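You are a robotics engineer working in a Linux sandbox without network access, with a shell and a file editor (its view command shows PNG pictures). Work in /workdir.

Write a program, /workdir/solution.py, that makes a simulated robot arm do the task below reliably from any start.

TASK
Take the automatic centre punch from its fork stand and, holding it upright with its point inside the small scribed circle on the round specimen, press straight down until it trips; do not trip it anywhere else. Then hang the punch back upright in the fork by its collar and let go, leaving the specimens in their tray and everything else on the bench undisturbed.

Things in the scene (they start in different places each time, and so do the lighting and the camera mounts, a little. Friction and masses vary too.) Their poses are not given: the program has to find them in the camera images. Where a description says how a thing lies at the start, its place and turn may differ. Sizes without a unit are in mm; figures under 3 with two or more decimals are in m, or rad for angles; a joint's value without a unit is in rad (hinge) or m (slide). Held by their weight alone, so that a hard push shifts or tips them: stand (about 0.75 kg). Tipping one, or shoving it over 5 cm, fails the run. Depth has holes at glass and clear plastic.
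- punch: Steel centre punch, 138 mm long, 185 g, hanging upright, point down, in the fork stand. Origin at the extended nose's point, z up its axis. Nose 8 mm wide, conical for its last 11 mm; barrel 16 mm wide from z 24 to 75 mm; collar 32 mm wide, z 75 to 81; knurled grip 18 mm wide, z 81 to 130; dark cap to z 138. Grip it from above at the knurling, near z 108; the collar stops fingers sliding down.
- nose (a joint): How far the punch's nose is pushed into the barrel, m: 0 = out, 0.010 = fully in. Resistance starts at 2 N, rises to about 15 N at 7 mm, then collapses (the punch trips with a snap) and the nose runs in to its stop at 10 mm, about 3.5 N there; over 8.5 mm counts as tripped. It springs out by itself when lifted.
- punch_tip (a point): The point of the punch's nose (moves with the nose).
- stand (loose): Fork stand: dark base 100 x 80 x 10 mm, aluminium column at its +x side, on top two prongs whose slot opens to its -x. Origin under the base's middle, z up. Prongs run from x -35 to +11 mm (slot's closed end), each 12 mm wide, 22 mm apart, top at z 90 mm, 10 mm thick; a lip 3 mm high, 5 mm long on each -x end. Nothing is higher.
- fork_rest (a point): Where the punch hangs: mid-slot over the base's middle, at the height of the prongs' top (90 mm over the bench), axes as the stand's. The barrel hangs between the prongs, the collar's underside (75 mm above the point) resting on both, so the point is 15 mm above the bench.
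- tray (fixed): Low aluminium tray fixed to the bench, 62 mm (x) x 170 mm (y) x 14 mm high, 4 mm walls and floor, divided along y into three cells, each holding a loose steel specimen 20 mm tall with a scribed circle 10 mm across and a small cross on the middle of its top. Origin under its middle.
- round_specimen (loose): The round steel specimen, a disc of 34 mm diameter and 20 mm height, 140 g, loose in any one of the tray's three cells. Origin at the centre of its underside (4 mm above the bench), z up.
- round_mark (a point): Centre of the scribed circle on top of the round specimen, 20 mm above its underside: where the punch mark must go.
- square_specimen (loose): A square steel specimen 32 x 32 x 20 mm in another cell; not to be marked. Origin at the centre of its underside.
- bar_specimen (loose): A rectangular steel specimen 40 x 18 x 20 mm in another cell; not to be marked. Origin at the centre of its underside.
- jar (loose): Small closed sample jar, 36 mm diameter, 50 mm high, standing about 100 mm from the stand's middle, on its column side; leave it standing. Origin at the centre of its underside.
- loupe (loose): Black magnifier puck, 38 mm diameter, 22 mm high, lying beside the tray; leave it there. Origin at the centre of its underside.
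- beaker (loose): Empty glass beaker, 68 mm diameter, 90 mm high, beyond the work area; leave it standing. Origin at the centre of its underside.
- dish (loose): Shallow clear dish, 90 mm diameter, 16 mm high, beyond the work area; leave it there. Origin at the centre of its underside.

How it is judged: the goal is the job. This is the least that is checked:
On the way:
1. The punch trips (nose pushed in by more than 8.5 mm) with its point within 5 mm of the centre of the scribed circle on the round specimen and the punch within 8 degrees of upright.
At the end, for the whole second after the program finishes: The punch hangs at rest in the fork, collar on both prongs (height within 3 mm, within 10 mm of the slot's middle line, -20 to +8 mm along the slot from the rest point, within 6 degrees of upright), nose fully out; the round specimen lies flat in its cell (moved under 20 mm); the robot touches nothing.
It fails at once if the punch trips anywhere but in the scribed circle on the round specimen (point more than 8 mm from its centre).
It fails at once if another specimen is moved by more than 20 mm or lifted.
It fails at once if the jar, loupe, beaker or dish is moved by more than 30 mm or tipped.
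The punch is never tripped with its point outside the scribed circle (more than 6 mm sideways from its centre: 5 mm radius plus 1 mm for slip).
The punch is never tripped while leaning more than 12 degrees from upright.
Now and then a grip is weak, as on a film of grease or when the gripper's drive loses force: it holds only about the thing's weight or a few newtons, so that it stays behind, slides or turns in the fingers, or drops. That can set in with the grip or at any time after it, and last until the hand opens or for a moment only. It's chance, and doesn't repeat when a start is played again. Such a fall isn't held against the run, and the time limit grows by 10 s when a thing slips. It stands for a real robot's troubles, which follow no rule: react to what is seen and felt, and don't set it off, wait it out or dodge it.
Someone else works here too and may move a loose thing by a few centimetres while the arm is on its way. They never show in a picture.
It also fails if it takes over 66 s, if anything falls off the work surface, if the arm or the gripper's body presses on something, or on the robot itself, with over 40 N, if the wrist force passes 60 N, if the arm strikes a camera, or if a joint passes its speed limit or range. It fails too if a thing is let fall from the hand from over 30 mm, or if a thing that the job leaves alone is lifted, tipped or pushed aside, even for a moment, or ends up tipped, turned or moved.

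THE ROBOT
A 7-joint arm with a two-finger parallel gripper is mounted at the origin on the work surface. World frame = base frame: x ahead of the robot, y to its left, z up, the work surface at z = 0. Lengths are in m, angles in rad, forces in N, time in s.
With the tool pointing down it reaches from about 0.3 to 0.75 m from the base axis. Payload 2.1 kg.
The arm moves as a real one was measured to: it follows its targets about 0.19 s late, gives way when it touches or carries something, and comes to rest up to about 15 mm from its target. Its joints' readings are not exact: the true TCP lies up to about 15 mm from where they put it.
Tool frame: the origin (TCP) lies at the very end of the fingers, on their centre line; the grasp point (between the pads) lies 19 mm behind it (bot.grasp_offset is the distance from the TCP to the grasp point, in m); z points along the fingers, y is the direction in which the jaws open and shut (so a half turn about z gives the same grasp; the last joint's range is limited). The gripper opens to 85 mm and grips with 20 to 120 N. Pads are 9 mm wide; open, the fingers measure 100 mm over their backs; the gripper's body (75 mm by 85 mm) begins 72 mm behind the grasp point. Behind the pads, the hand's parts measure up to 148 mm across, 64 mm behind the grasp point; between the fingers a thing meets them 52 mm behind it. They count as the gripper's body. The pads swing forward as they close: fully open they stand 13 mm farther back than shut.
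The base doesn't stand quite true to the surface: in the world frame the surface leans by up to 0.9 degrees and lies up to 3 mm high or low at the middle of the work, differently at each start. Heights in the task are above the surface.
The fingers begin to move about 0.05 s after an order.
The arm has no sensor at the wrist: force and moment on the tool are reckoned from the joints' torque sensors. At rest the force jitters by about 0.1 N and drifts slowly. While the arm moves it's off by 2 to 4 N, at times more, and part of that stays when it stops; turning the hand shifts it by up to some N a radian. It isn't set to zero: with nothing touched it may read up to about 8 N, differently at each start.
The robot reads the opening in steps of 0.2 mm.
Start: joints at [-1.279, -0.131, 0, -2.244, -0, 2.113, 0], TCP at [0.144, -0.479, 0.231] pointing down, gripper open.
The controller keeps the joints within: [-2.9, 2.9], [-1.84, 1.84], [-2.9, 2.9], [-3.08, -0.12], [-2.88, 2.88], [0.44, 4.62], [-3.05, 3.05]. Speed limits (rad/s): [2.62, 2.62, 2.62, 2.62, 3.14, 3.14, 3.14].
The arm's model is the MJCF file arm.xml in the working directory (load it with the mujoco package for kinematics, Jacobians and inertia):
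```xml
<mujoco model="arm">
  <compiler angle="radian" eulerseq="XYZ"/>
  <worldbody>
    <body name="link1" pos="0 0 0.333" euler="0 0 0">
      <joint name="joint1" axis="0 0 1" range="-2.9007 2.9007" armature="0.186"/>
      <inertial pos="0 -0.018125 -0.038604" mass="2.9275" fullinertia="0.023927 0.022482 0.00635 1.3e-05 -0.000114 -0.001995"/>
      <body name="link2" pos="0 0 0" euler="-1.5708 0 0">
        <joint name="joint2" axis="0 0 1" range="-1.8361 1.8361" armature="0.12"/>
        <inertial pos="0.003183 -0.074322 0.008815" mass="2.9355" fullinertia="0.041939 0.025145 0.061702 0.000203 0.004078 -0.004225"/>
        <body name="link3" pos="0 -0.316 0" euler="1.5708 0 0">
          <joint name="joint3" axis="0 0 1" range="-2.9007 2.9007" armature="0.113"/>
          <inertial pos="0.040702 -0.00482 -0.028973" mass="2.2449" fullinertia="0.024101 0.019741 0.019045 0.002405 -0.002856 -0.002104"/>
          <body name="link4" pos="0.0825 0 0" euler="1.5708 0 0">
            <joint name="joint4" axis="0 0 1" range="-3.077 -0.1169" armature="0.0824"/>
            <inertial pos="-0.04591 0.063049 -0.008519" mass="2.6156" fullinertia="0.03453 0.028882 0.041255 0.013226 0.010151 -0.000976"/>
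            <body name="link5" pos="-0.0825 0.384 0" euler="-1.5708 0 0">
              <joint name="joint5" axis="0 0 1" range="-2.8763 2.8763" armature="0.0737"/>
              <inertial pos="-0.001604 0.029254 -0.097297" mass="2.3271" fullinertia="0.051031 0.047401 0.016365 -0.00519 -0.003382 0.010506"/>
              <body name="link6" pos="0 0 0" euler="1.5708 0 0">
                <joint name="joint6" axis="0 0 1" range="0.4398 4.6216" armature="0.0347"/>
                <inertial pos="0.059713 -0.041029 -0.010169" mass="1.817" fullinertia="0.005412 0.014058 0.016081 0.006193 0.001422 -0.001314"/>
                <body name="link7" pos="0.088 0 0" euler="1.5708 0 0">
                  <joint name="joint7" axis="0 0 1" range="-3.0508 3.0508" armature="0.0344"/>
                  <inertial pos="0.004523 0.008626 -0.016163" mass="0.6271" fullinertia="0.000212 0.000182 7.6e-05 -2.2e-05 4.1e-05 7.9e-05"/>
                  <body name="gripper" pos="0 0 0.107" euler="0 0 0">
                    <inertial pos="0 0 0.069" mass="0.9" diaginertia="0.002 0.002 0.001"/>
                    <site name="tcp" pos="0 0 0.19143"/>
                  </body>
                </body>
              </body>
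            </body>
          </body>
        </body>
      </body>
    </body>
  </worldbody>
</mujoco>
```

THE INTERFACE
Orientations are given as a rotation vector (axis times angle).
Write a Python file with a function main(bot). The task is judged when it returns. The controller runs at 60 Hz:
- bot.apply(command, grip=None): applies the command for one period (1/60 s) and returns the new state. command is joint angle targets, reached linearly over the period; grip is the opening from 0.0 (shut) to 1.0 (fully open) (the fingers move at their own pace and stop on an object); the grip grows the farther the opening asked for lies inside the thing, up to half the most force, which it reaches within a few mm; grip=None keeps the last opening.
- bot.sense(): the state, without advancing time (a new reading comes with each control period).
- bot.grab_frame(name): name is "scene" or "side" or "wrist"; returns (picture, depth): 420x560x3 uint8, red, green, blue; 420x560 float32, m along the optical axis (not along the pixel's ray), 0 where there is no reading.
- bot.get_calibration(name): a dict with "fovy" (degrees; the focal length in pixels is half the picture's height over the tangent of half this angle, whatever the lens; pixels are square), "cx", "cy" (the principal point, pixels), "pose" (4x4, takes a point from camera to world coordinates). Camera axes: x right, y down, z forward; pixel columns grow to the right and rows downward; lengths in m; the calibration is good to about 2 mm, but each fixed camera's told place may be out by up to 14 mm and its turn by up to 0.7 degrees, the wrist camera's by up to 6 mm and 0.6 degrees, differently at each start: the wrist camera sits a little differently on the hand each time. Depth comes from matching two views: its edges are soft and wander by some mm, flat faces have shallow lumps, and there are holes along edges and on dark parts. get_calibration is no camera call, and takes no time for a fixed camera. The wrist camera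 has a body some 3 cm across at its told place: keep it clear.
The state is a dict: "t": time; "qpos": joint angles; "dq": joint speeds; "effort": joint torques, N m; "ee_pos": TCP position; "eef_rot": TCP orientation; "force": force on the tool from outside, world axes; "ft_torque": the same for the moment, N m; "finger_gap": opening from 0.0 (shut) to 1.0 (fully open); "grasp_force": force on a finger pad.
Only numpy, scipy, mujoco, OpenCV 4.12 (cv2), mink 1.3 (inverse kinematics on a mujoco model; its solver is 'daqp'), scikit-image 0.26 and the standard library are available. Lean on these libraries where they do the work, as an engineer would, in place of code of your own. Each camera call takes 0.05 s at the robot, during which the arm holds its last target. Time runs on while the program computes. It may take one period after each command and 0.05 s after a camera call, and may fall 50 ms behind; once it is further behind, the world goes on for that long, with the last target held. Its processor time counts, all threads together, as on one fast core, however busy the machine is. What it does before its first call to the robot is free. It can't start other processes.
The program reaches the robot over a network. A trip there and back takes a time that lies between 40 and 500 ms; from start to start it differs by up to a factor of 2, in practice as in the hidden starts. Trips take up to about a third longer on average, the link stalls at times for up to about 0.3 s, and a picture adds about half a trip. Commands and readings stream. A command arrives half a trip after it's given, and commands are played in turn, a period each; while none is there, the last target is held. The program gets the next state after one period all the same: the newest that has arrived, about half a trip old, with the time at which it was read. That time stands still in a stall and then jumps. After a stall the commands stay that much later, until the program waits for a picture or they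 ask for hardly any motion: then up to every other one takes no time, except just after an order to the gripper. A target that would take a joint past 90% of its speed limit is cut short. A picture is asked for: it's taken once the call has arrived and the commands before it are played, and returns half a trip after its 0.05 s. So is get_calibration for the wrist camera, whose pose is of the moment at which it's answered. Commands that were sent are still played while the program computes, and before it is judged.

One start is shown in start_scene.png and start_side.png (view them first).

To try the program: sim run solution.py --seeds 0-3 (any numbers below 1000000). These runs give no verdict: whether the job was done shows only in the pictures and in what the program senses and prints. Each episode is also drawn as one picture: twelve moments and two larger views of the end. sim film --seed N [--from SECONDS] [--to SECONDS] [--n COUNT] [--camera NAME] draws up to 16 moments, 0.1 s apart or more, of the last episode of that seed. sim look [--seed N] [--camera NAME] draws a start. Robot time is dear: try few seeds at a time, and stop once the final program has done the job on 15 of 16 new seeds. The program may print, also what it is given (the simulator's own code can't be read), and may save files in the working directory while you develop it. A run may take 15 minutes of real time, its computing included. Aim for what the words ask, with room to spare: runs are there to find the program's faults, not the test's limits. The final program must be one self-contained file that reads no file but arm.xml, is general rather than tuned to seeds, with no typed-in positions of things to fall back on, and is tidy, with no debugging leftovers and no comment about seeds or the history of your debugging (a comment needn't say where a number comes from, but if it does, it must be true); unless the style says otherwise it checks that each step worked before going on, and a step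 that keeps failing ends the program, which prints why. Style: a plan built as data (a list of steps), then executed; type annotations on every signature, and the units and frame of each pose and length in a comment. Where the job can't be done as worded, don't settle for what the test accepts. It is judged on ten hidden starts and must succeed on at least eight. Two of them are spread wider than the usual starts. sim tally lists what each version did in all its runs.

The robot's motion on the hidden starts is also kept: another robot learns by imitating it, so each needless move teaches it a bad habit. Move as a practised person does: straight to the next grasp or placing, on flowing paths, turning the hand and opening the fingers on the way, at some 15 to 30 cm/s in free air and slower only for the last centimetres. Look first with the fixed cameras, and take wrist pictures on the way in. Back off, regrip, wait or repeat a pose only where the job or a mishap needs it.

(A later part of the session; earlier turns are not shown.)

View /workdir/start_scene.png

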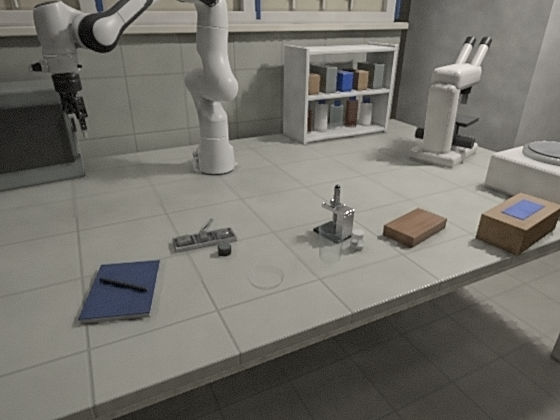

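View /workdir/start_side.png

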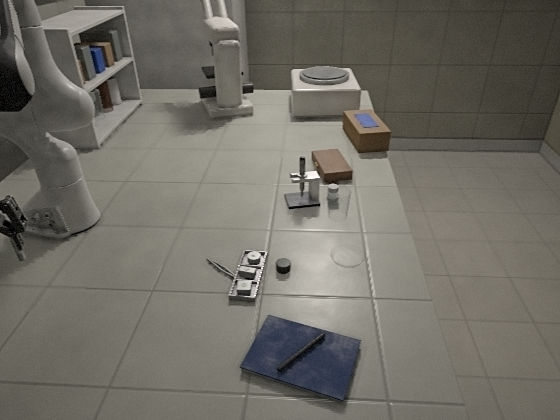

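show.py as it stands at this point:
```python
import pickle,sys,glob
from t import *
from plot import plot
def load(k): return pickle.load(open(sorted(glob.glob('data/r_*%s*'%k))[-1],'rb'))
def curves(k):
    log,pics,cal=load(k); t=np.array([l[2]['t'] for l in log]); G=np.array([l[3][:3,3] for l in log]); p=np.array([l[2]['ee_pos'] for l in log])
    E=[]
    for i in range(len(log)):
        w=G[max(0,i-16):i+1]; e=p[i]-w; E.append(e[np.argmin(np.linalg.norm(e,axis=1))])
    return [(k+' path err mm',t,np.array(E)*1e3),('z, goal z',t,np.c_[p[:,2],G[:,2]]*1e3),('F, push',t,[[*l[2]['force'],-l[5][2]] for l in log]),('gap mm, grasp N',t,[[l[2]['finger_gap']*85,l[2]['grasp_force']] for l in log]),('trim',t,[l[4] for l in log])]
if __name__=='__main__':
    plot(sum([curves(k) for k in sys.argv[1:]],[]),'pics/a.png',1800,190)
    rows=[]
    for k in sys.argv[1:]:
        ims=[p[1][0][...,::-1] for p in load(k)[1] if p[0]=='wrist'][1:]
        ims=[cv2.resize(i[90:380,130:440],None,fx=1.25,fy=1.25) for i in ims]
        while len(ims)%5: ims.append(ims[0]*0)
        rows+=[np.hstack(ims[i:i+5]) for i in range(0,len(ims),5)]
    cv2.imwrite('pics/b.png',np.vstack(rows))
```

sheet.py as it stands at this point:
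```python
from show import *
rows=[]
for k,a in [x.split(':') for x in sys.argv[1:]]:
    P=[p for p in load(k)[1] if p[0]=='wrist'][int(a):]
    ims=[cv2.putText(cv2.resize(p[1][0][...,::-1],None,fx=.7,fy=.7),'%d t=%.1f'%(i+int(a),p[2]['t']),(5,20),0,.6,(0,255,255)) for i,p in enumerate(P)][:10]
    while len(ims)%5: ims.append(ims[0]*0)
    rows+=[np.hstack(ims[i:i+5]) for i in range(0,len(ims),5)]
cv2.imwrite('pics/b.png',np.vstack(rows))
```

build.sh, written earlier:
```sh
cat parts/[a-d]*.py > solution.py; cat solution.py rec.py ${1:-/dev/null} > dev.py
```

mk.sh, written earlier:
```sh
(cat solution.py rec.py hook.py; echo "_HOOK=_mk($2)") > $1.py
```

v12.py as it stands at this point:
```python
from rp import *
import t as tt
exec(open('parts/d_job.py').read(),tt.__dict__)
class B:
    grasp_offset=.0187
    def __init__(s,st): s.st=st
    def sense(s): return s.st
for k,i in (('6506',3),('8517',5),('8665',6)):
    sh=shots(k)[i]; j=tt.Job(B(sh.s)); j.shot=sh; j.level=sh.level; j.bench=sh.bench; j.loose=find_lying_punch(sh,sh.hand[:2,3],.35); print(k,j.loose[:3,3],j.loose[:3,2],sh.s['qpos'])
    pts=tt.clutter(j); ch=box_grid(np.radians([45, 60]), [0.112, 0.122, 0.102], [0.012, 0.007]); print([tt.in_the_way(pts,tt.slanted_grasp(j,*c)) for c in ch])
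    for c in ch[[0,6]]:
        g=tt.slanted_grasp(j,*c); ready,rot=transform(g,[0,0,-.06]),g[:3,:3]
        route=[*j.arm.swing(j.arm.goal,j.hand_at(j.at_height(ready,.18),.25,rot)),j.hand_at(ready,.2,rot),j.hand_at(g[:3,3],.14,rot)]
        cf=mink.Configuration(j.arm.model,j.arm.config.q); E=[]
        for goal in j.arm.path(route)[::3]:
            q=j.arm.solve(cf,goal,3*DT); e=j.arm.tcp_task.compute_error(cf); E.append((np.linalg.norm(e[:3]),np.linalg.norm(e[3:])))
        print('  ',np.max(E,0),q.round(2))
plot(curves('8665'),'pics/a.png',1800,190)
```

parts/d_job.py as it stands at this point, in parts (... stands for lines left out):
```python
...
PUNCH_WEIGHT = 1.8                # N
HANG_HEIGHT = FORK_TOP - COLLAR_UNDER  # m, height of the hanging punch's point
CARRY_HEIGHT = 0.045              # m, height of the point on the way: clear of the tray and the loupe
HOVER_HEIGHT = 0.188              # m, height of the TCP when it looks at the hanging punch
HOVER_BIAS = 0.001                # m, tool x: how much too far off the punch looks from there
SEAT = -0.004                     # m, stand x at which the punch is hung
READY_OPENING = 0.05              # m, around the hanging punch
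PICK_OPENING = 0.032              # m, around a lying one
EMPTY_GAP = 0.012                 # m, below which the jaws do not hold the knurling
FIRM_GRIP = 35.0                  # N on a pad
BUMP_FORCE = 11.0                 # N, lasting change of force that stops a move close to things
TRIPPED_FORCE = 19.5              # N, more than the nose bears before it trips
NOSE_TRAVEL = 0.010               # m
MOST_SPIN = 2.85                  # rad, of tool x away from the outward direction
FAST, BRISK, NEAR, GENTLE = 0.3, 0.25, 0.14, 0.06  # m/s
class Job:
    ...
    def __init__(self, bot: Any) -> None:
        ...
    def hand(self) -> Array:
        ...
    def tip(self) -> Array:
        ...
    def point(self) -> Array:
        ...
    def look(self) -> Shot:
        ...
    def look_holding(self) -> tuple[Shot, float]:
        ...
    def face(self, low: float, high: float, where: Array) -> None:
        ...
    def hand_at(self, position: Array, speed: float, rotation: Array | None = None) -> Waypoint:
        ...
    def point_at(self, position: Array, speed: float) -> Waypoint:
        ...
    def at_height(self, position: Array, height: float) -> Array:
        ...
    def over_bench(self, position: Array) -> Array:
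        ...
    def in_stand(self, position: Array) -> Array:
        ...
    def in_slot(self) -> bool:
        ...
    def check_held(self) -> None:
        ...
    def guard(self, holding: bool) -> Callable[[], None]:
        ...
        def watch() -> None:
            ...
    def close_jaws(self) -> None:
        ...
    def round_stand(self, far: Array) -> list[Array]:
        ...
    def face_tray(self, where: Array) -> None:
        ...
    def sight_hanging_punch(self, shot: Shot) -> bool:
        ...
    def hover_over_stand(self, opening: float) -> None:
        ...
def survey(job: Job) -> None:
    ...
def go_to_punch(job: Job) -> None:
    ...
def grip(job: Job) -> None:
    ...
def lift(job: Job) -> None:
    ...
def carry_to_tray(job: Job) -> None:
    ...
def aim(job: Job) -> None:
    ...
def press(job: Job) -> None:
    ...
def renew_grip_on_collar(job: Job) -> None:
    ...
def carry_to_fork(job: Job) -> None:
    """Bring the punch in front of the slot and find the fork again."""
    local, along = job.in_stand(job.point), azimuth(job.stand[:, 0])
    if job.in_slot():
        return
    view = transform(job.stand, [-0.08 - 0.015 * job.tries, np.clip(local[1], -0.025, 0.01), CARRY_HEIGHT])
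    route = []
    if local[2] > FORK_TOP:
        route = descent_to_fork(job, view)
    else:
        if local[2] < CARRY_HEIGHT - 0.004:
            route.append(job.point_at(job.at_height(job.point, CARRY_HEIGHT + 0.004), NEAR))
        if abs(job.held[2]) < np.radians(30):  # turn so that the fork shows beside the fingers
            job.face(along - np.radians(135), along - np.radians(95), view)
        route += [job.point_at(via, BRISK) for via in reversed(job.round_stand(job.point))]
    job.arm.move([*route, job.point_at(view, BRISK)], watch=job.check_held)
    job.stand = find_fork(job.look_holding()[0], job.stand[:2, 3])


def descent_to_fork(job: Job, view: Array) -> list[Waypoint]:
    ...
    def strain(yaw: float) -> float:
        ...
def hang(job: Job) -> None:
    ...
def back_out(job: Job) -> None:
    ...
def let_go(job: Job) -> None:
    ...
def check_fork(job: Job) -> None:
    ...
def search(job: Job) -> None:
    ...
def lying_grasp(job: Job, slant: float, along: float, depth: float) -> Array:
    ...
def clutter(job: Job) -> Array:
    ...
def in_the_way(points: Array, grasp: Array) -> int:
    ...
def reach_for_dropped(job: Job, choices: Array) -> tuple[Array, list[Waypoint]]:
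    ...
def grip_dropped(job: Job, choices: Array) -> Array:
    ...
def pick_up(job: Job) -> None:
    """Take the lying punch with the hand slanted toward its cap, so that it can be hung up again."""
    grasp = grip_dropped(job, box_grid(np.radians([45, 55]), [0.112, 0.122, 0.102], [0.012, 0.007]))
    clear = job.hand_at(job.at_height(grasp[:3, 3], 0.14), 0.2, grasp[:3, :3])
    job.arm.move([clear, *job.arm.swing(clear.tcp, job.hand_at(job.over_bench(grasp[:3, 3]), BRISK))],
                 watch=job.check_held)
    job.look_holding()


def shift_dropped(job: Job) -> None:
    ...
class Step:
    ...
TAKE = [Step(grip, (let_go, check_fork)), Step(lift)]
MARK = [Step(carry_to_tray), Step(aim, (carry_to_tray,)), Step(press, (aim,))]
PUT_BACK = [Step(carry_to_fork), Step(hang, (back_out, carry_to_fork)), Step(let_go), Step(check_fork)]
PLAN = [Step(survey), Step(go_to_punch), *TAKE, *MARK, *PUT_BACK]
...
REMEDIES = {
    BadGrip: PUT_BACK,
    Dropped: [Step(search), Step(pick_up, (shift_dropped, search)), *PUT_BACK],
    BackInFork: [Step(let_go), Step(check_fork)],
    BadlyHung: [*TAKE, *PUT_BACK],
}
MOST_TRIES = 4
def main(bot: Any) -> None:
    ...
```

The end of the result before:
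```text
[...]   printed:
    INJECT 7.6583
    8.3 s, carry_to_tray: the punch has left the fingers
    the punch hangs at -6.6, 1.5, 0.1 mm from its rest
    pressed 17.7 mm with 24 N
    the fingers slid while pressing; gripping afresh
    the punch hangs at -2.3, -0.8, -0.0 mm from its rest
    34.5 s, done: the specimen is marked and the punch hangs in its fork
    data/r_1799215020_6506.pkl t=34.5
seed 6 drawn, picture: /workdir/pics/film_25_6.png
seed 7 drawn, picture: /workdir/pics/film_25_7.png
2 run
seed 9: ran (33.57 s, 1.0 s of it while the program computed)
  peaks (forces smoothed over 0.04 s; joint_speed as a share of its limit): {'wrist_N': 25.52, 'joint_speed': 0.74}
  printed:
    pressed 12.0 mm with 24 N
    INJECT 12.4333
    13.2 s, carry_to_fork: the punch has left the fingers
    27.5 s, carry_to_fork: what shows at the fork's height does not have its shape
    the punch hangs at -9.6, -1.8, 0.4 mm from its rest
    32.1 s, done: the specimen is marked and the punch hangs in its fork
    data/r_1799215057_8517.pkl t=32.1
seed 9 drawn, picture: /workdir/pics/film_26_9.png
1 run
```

```bash
cd /workdir; python - <<'E'
from show import *
plot(curves('6506')[:4]+curves('8517')[:4],'pics/a.png',1900,190)
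E
python sheet.py 6506:3 8517:5
```

View /workdir/pics/a.png

View /workdir/pics/b.png

View /workdir/pics/film_26_9.png

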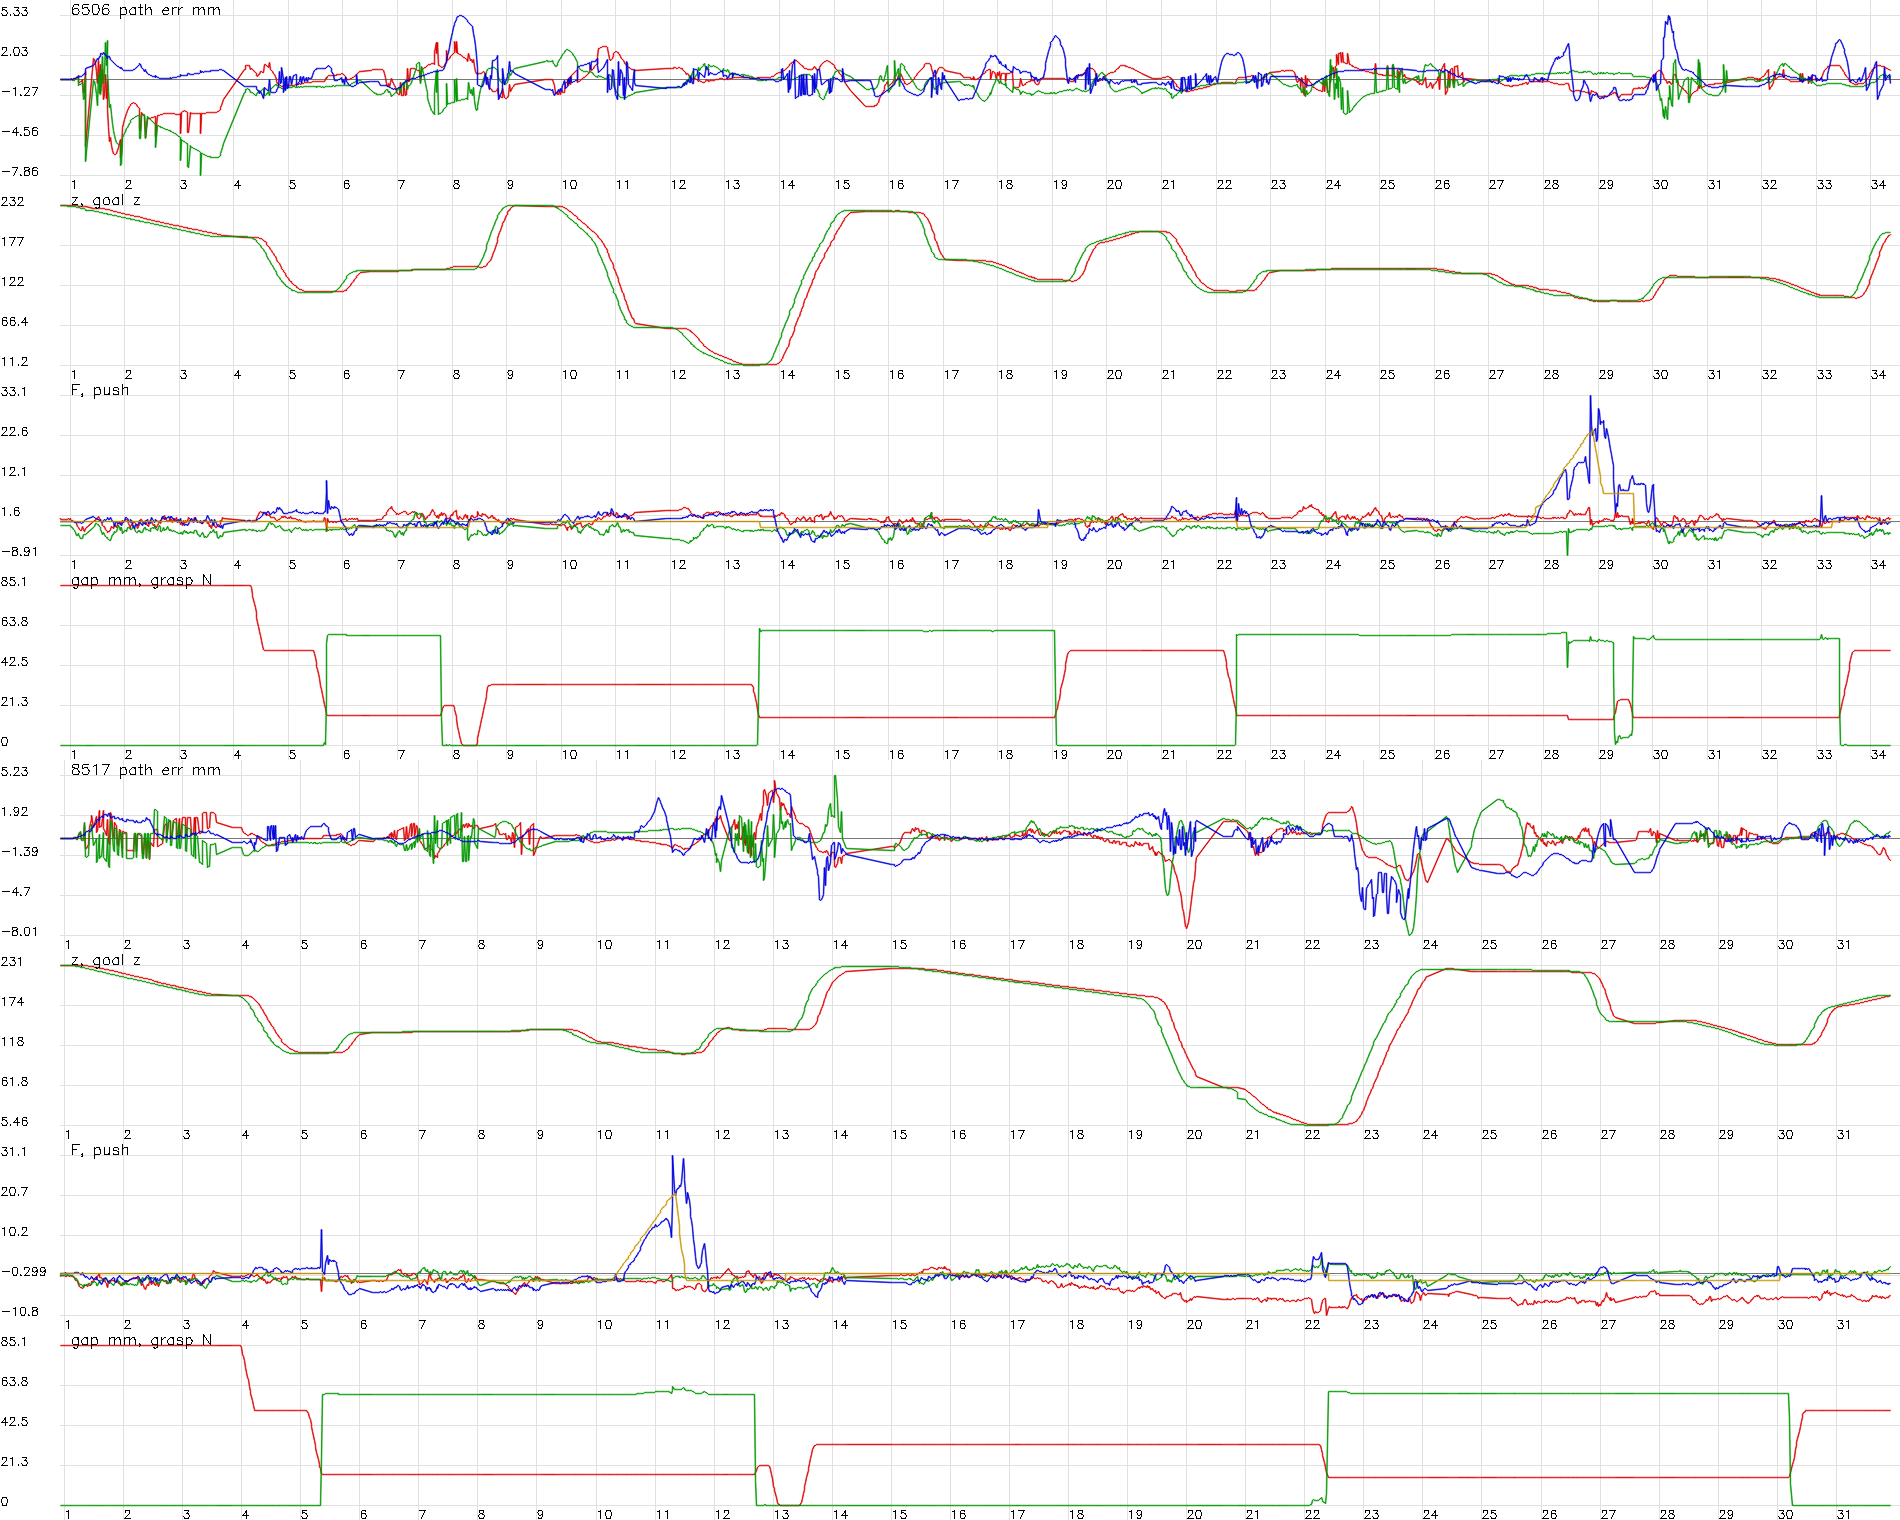

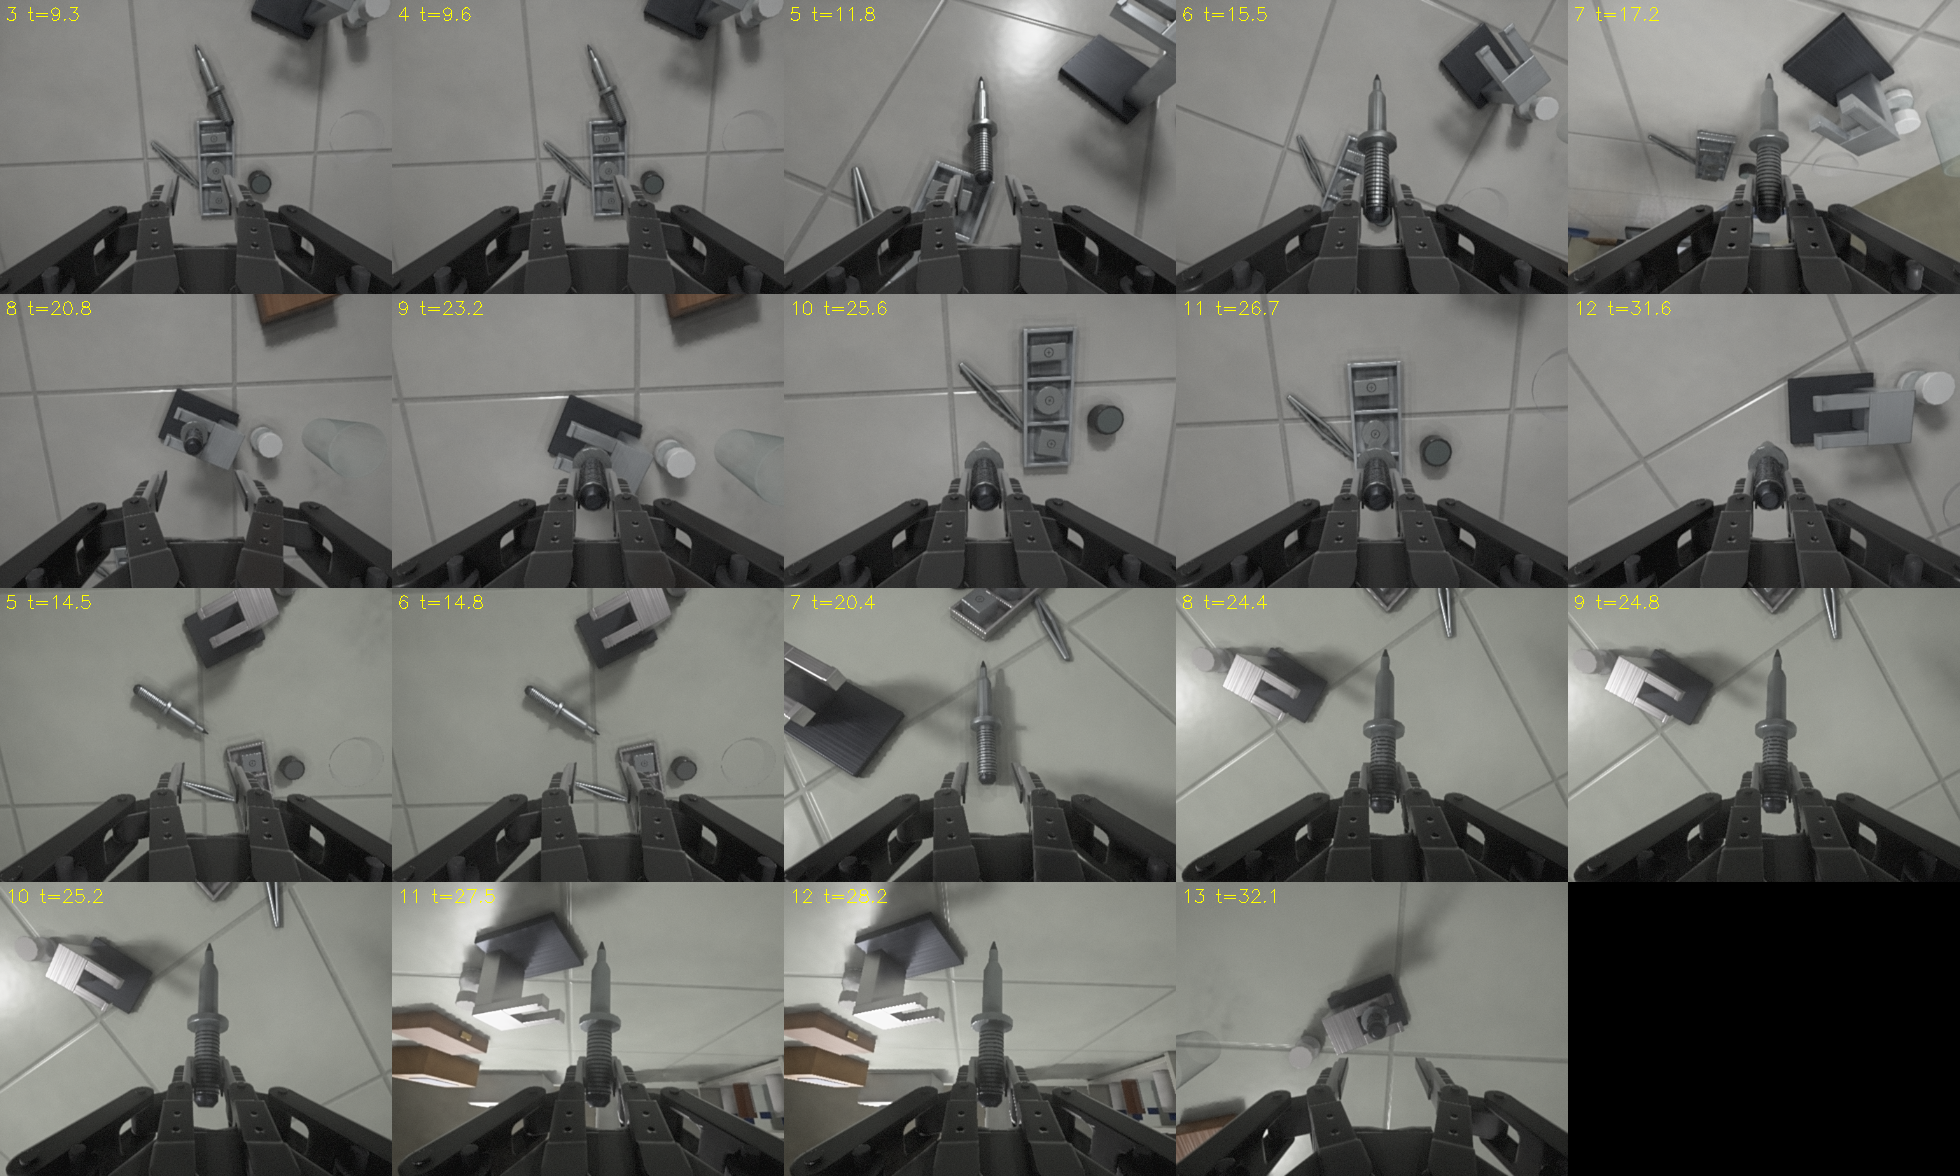

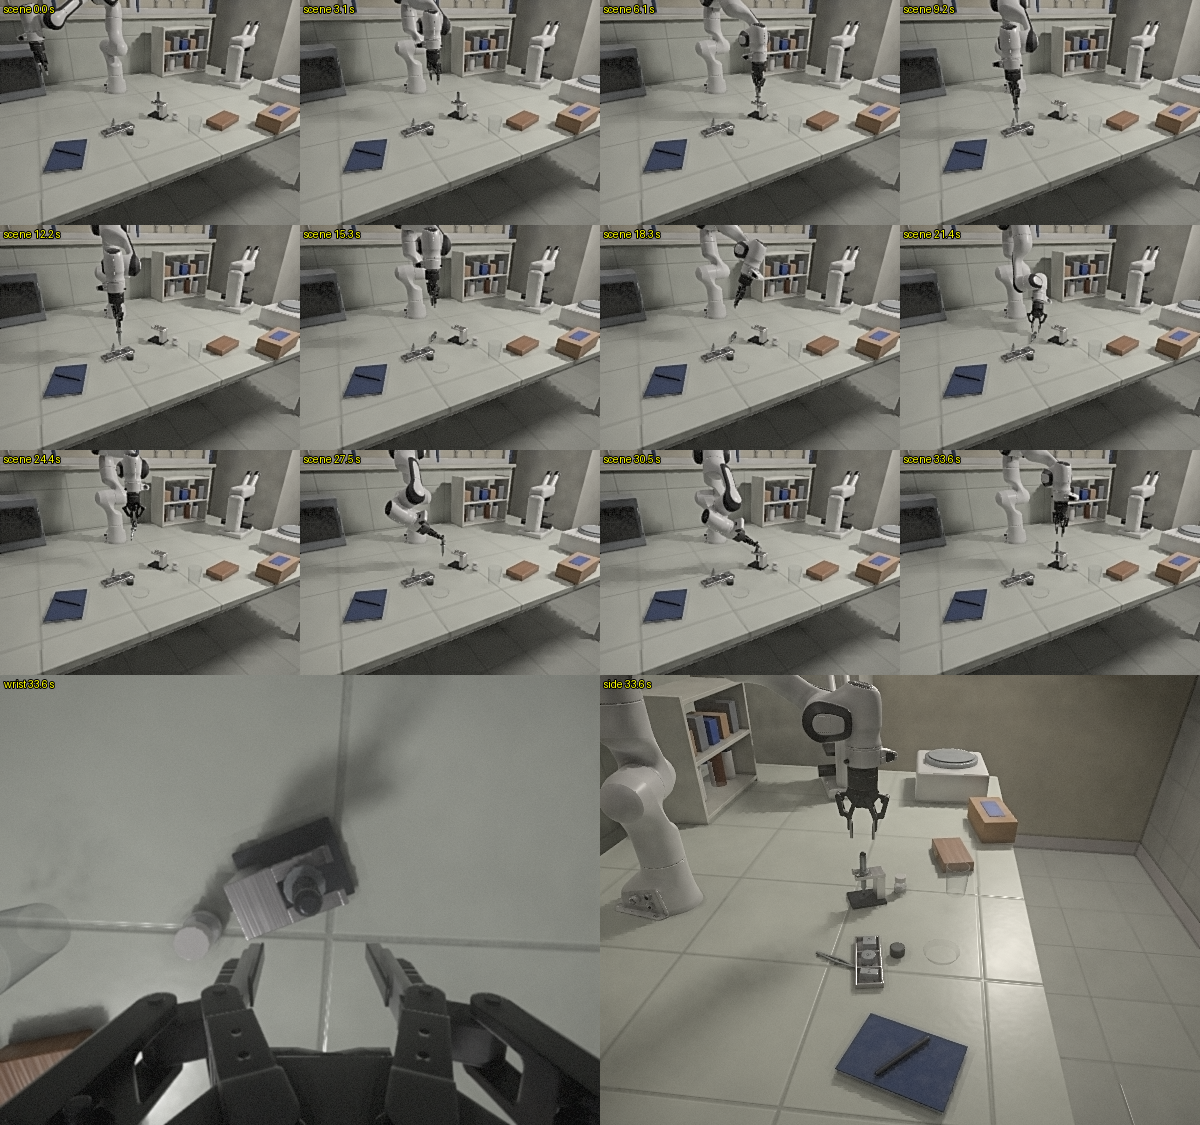

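```bash
cd /workdir; python - <<'E'
def sub(s,a,b):
    assert a in s,a
    return s.replace(a,b)
s=open('parts/d_job.py').read()
s=sub(s,"np.radians([45, 55])","np.radians([45, 50])")
s=sub(s,'''    view = transform(job.stand, [-0.08 - 0.015 * job.tries, np.clip(local[1], -0.025, 0.01), CARRY_HEIGHT])
''','''    slanted = abs(job.held[2]) > np.radians(30)  # the camera is then lower, so look from higher up
    view = transform(job.stand, [-0.08 - 0.015 * job.tries, np.clip(local[1], -0.025, 0.01),
                                 CARRY_HEIGHT + 0.03 * slanted])
''')
s=sub(s,"if abs(job.held[2]) < np.radians(30):  # turn","if not slanted:  # turn")
open('parts/d_job.py','w').write(s)
E
cat > force_shift.py <<'E'
_rf=reach_for_dropped; _n=[0]
def reach_for_dropped(job,choices):
    _n[0]+=1
    if _n[0]==1: raise Failure('FORCED')
    return _rf(job,choices)
E
cat > photo.py <<'E'
_tick=Arm.tick; _ph=[0]
def _t2(self,*a,**k):
    if self.push[2]<-12 and not _ph[0]:
        _ph[0]=1
        for n in ('side','scene','wrist'): self.bot.grab_frame(n)
    _tick(self,*a,**k)
Arm.tick=_t2
E
sh build.sh; sh mk.sh d1 "'carry_to_tray',60,.021,14"; cat force_shift.py photo.py >> d1.py; sim run d1.py --seeds 10-12
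```

```text
seed 10: ran (50.83 s, 1.55 s of it while the program computed)
  peaks (forces smoothed over 0.04 s; joint_speed as a share of its limit): {'wrist_N': 25.2, 'joint_speed': 0.75}
  printed:
    INJECT 6.725
    7.4 s, carry_to_tray: the punch has left the fingers
    9.0 s, pick_up: FORCED
    the punch hangs at -7.7, -1.8, 0.5 mm from its rest
    pressed 11.6 mm with 23 N
    the punch hangs at -3.1, 1.7, 0.5 mm from its rest
    49.3 s, done: the specimen is marked and the punch hangs in its fork
    data/r_1799215144_8576.pkl t=49.3
seed 11: ran (44.78 s, 1.25 s of it while the program computed)
  peaks (forces smoothed over 0.04 s; joint_speed as a share of its limit): {'wrist_N': 25.51, 'joint_speed': 0.59}
  printed:
    INJECT 6.9417
    7.6 s, carry_to_tray: the punch has left the fingers
    9.0 s, pick_up: FORCED
    the punch hangs at -4.7, 1.9, 0.2 mm from its rest
    pressed 12.2 mm with 25 N
    the punch hangs at -2.1, 2.2, 0.2 mm from its rest
    43.3 s, done: the specimen is marked and the punch hangs in its fork
    data/r_1799215143_6676.pkl t=43.3
seed 12: ran (46.34 s, 1.42 s of it while the program computed)
  peaks (forces smoothed over 0.04 s; joint_speed as a share of its limit): {'wrist_N': 24.46, 'joint_speed': 0.51}
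  printed:
    INJECT 7.5333
    8.2 s, carry_to_tray: the punch has left the fingers
    9.6 s, pick_up: FORCED
    the punch hangs at -7.1, 1.5, 0.2 mm from its rest
    pressed 12.3 mm with 22 N
    the punch hangs at -4.5, 0.9, 0.4 mm from its rest
    44.8 s, done: the specimen is marked and the punch hangs in its fork
    data/r_1799215141_7607.pkl t=44.8
seed 10 drawn, picture: /workdir/pics/film_29_10.png
seed 11 drawn, picture: /workdir/pics/film_29_11.png
seed 12 drawn, picture: /workdir/pics/film_29_12.png
3 run
```

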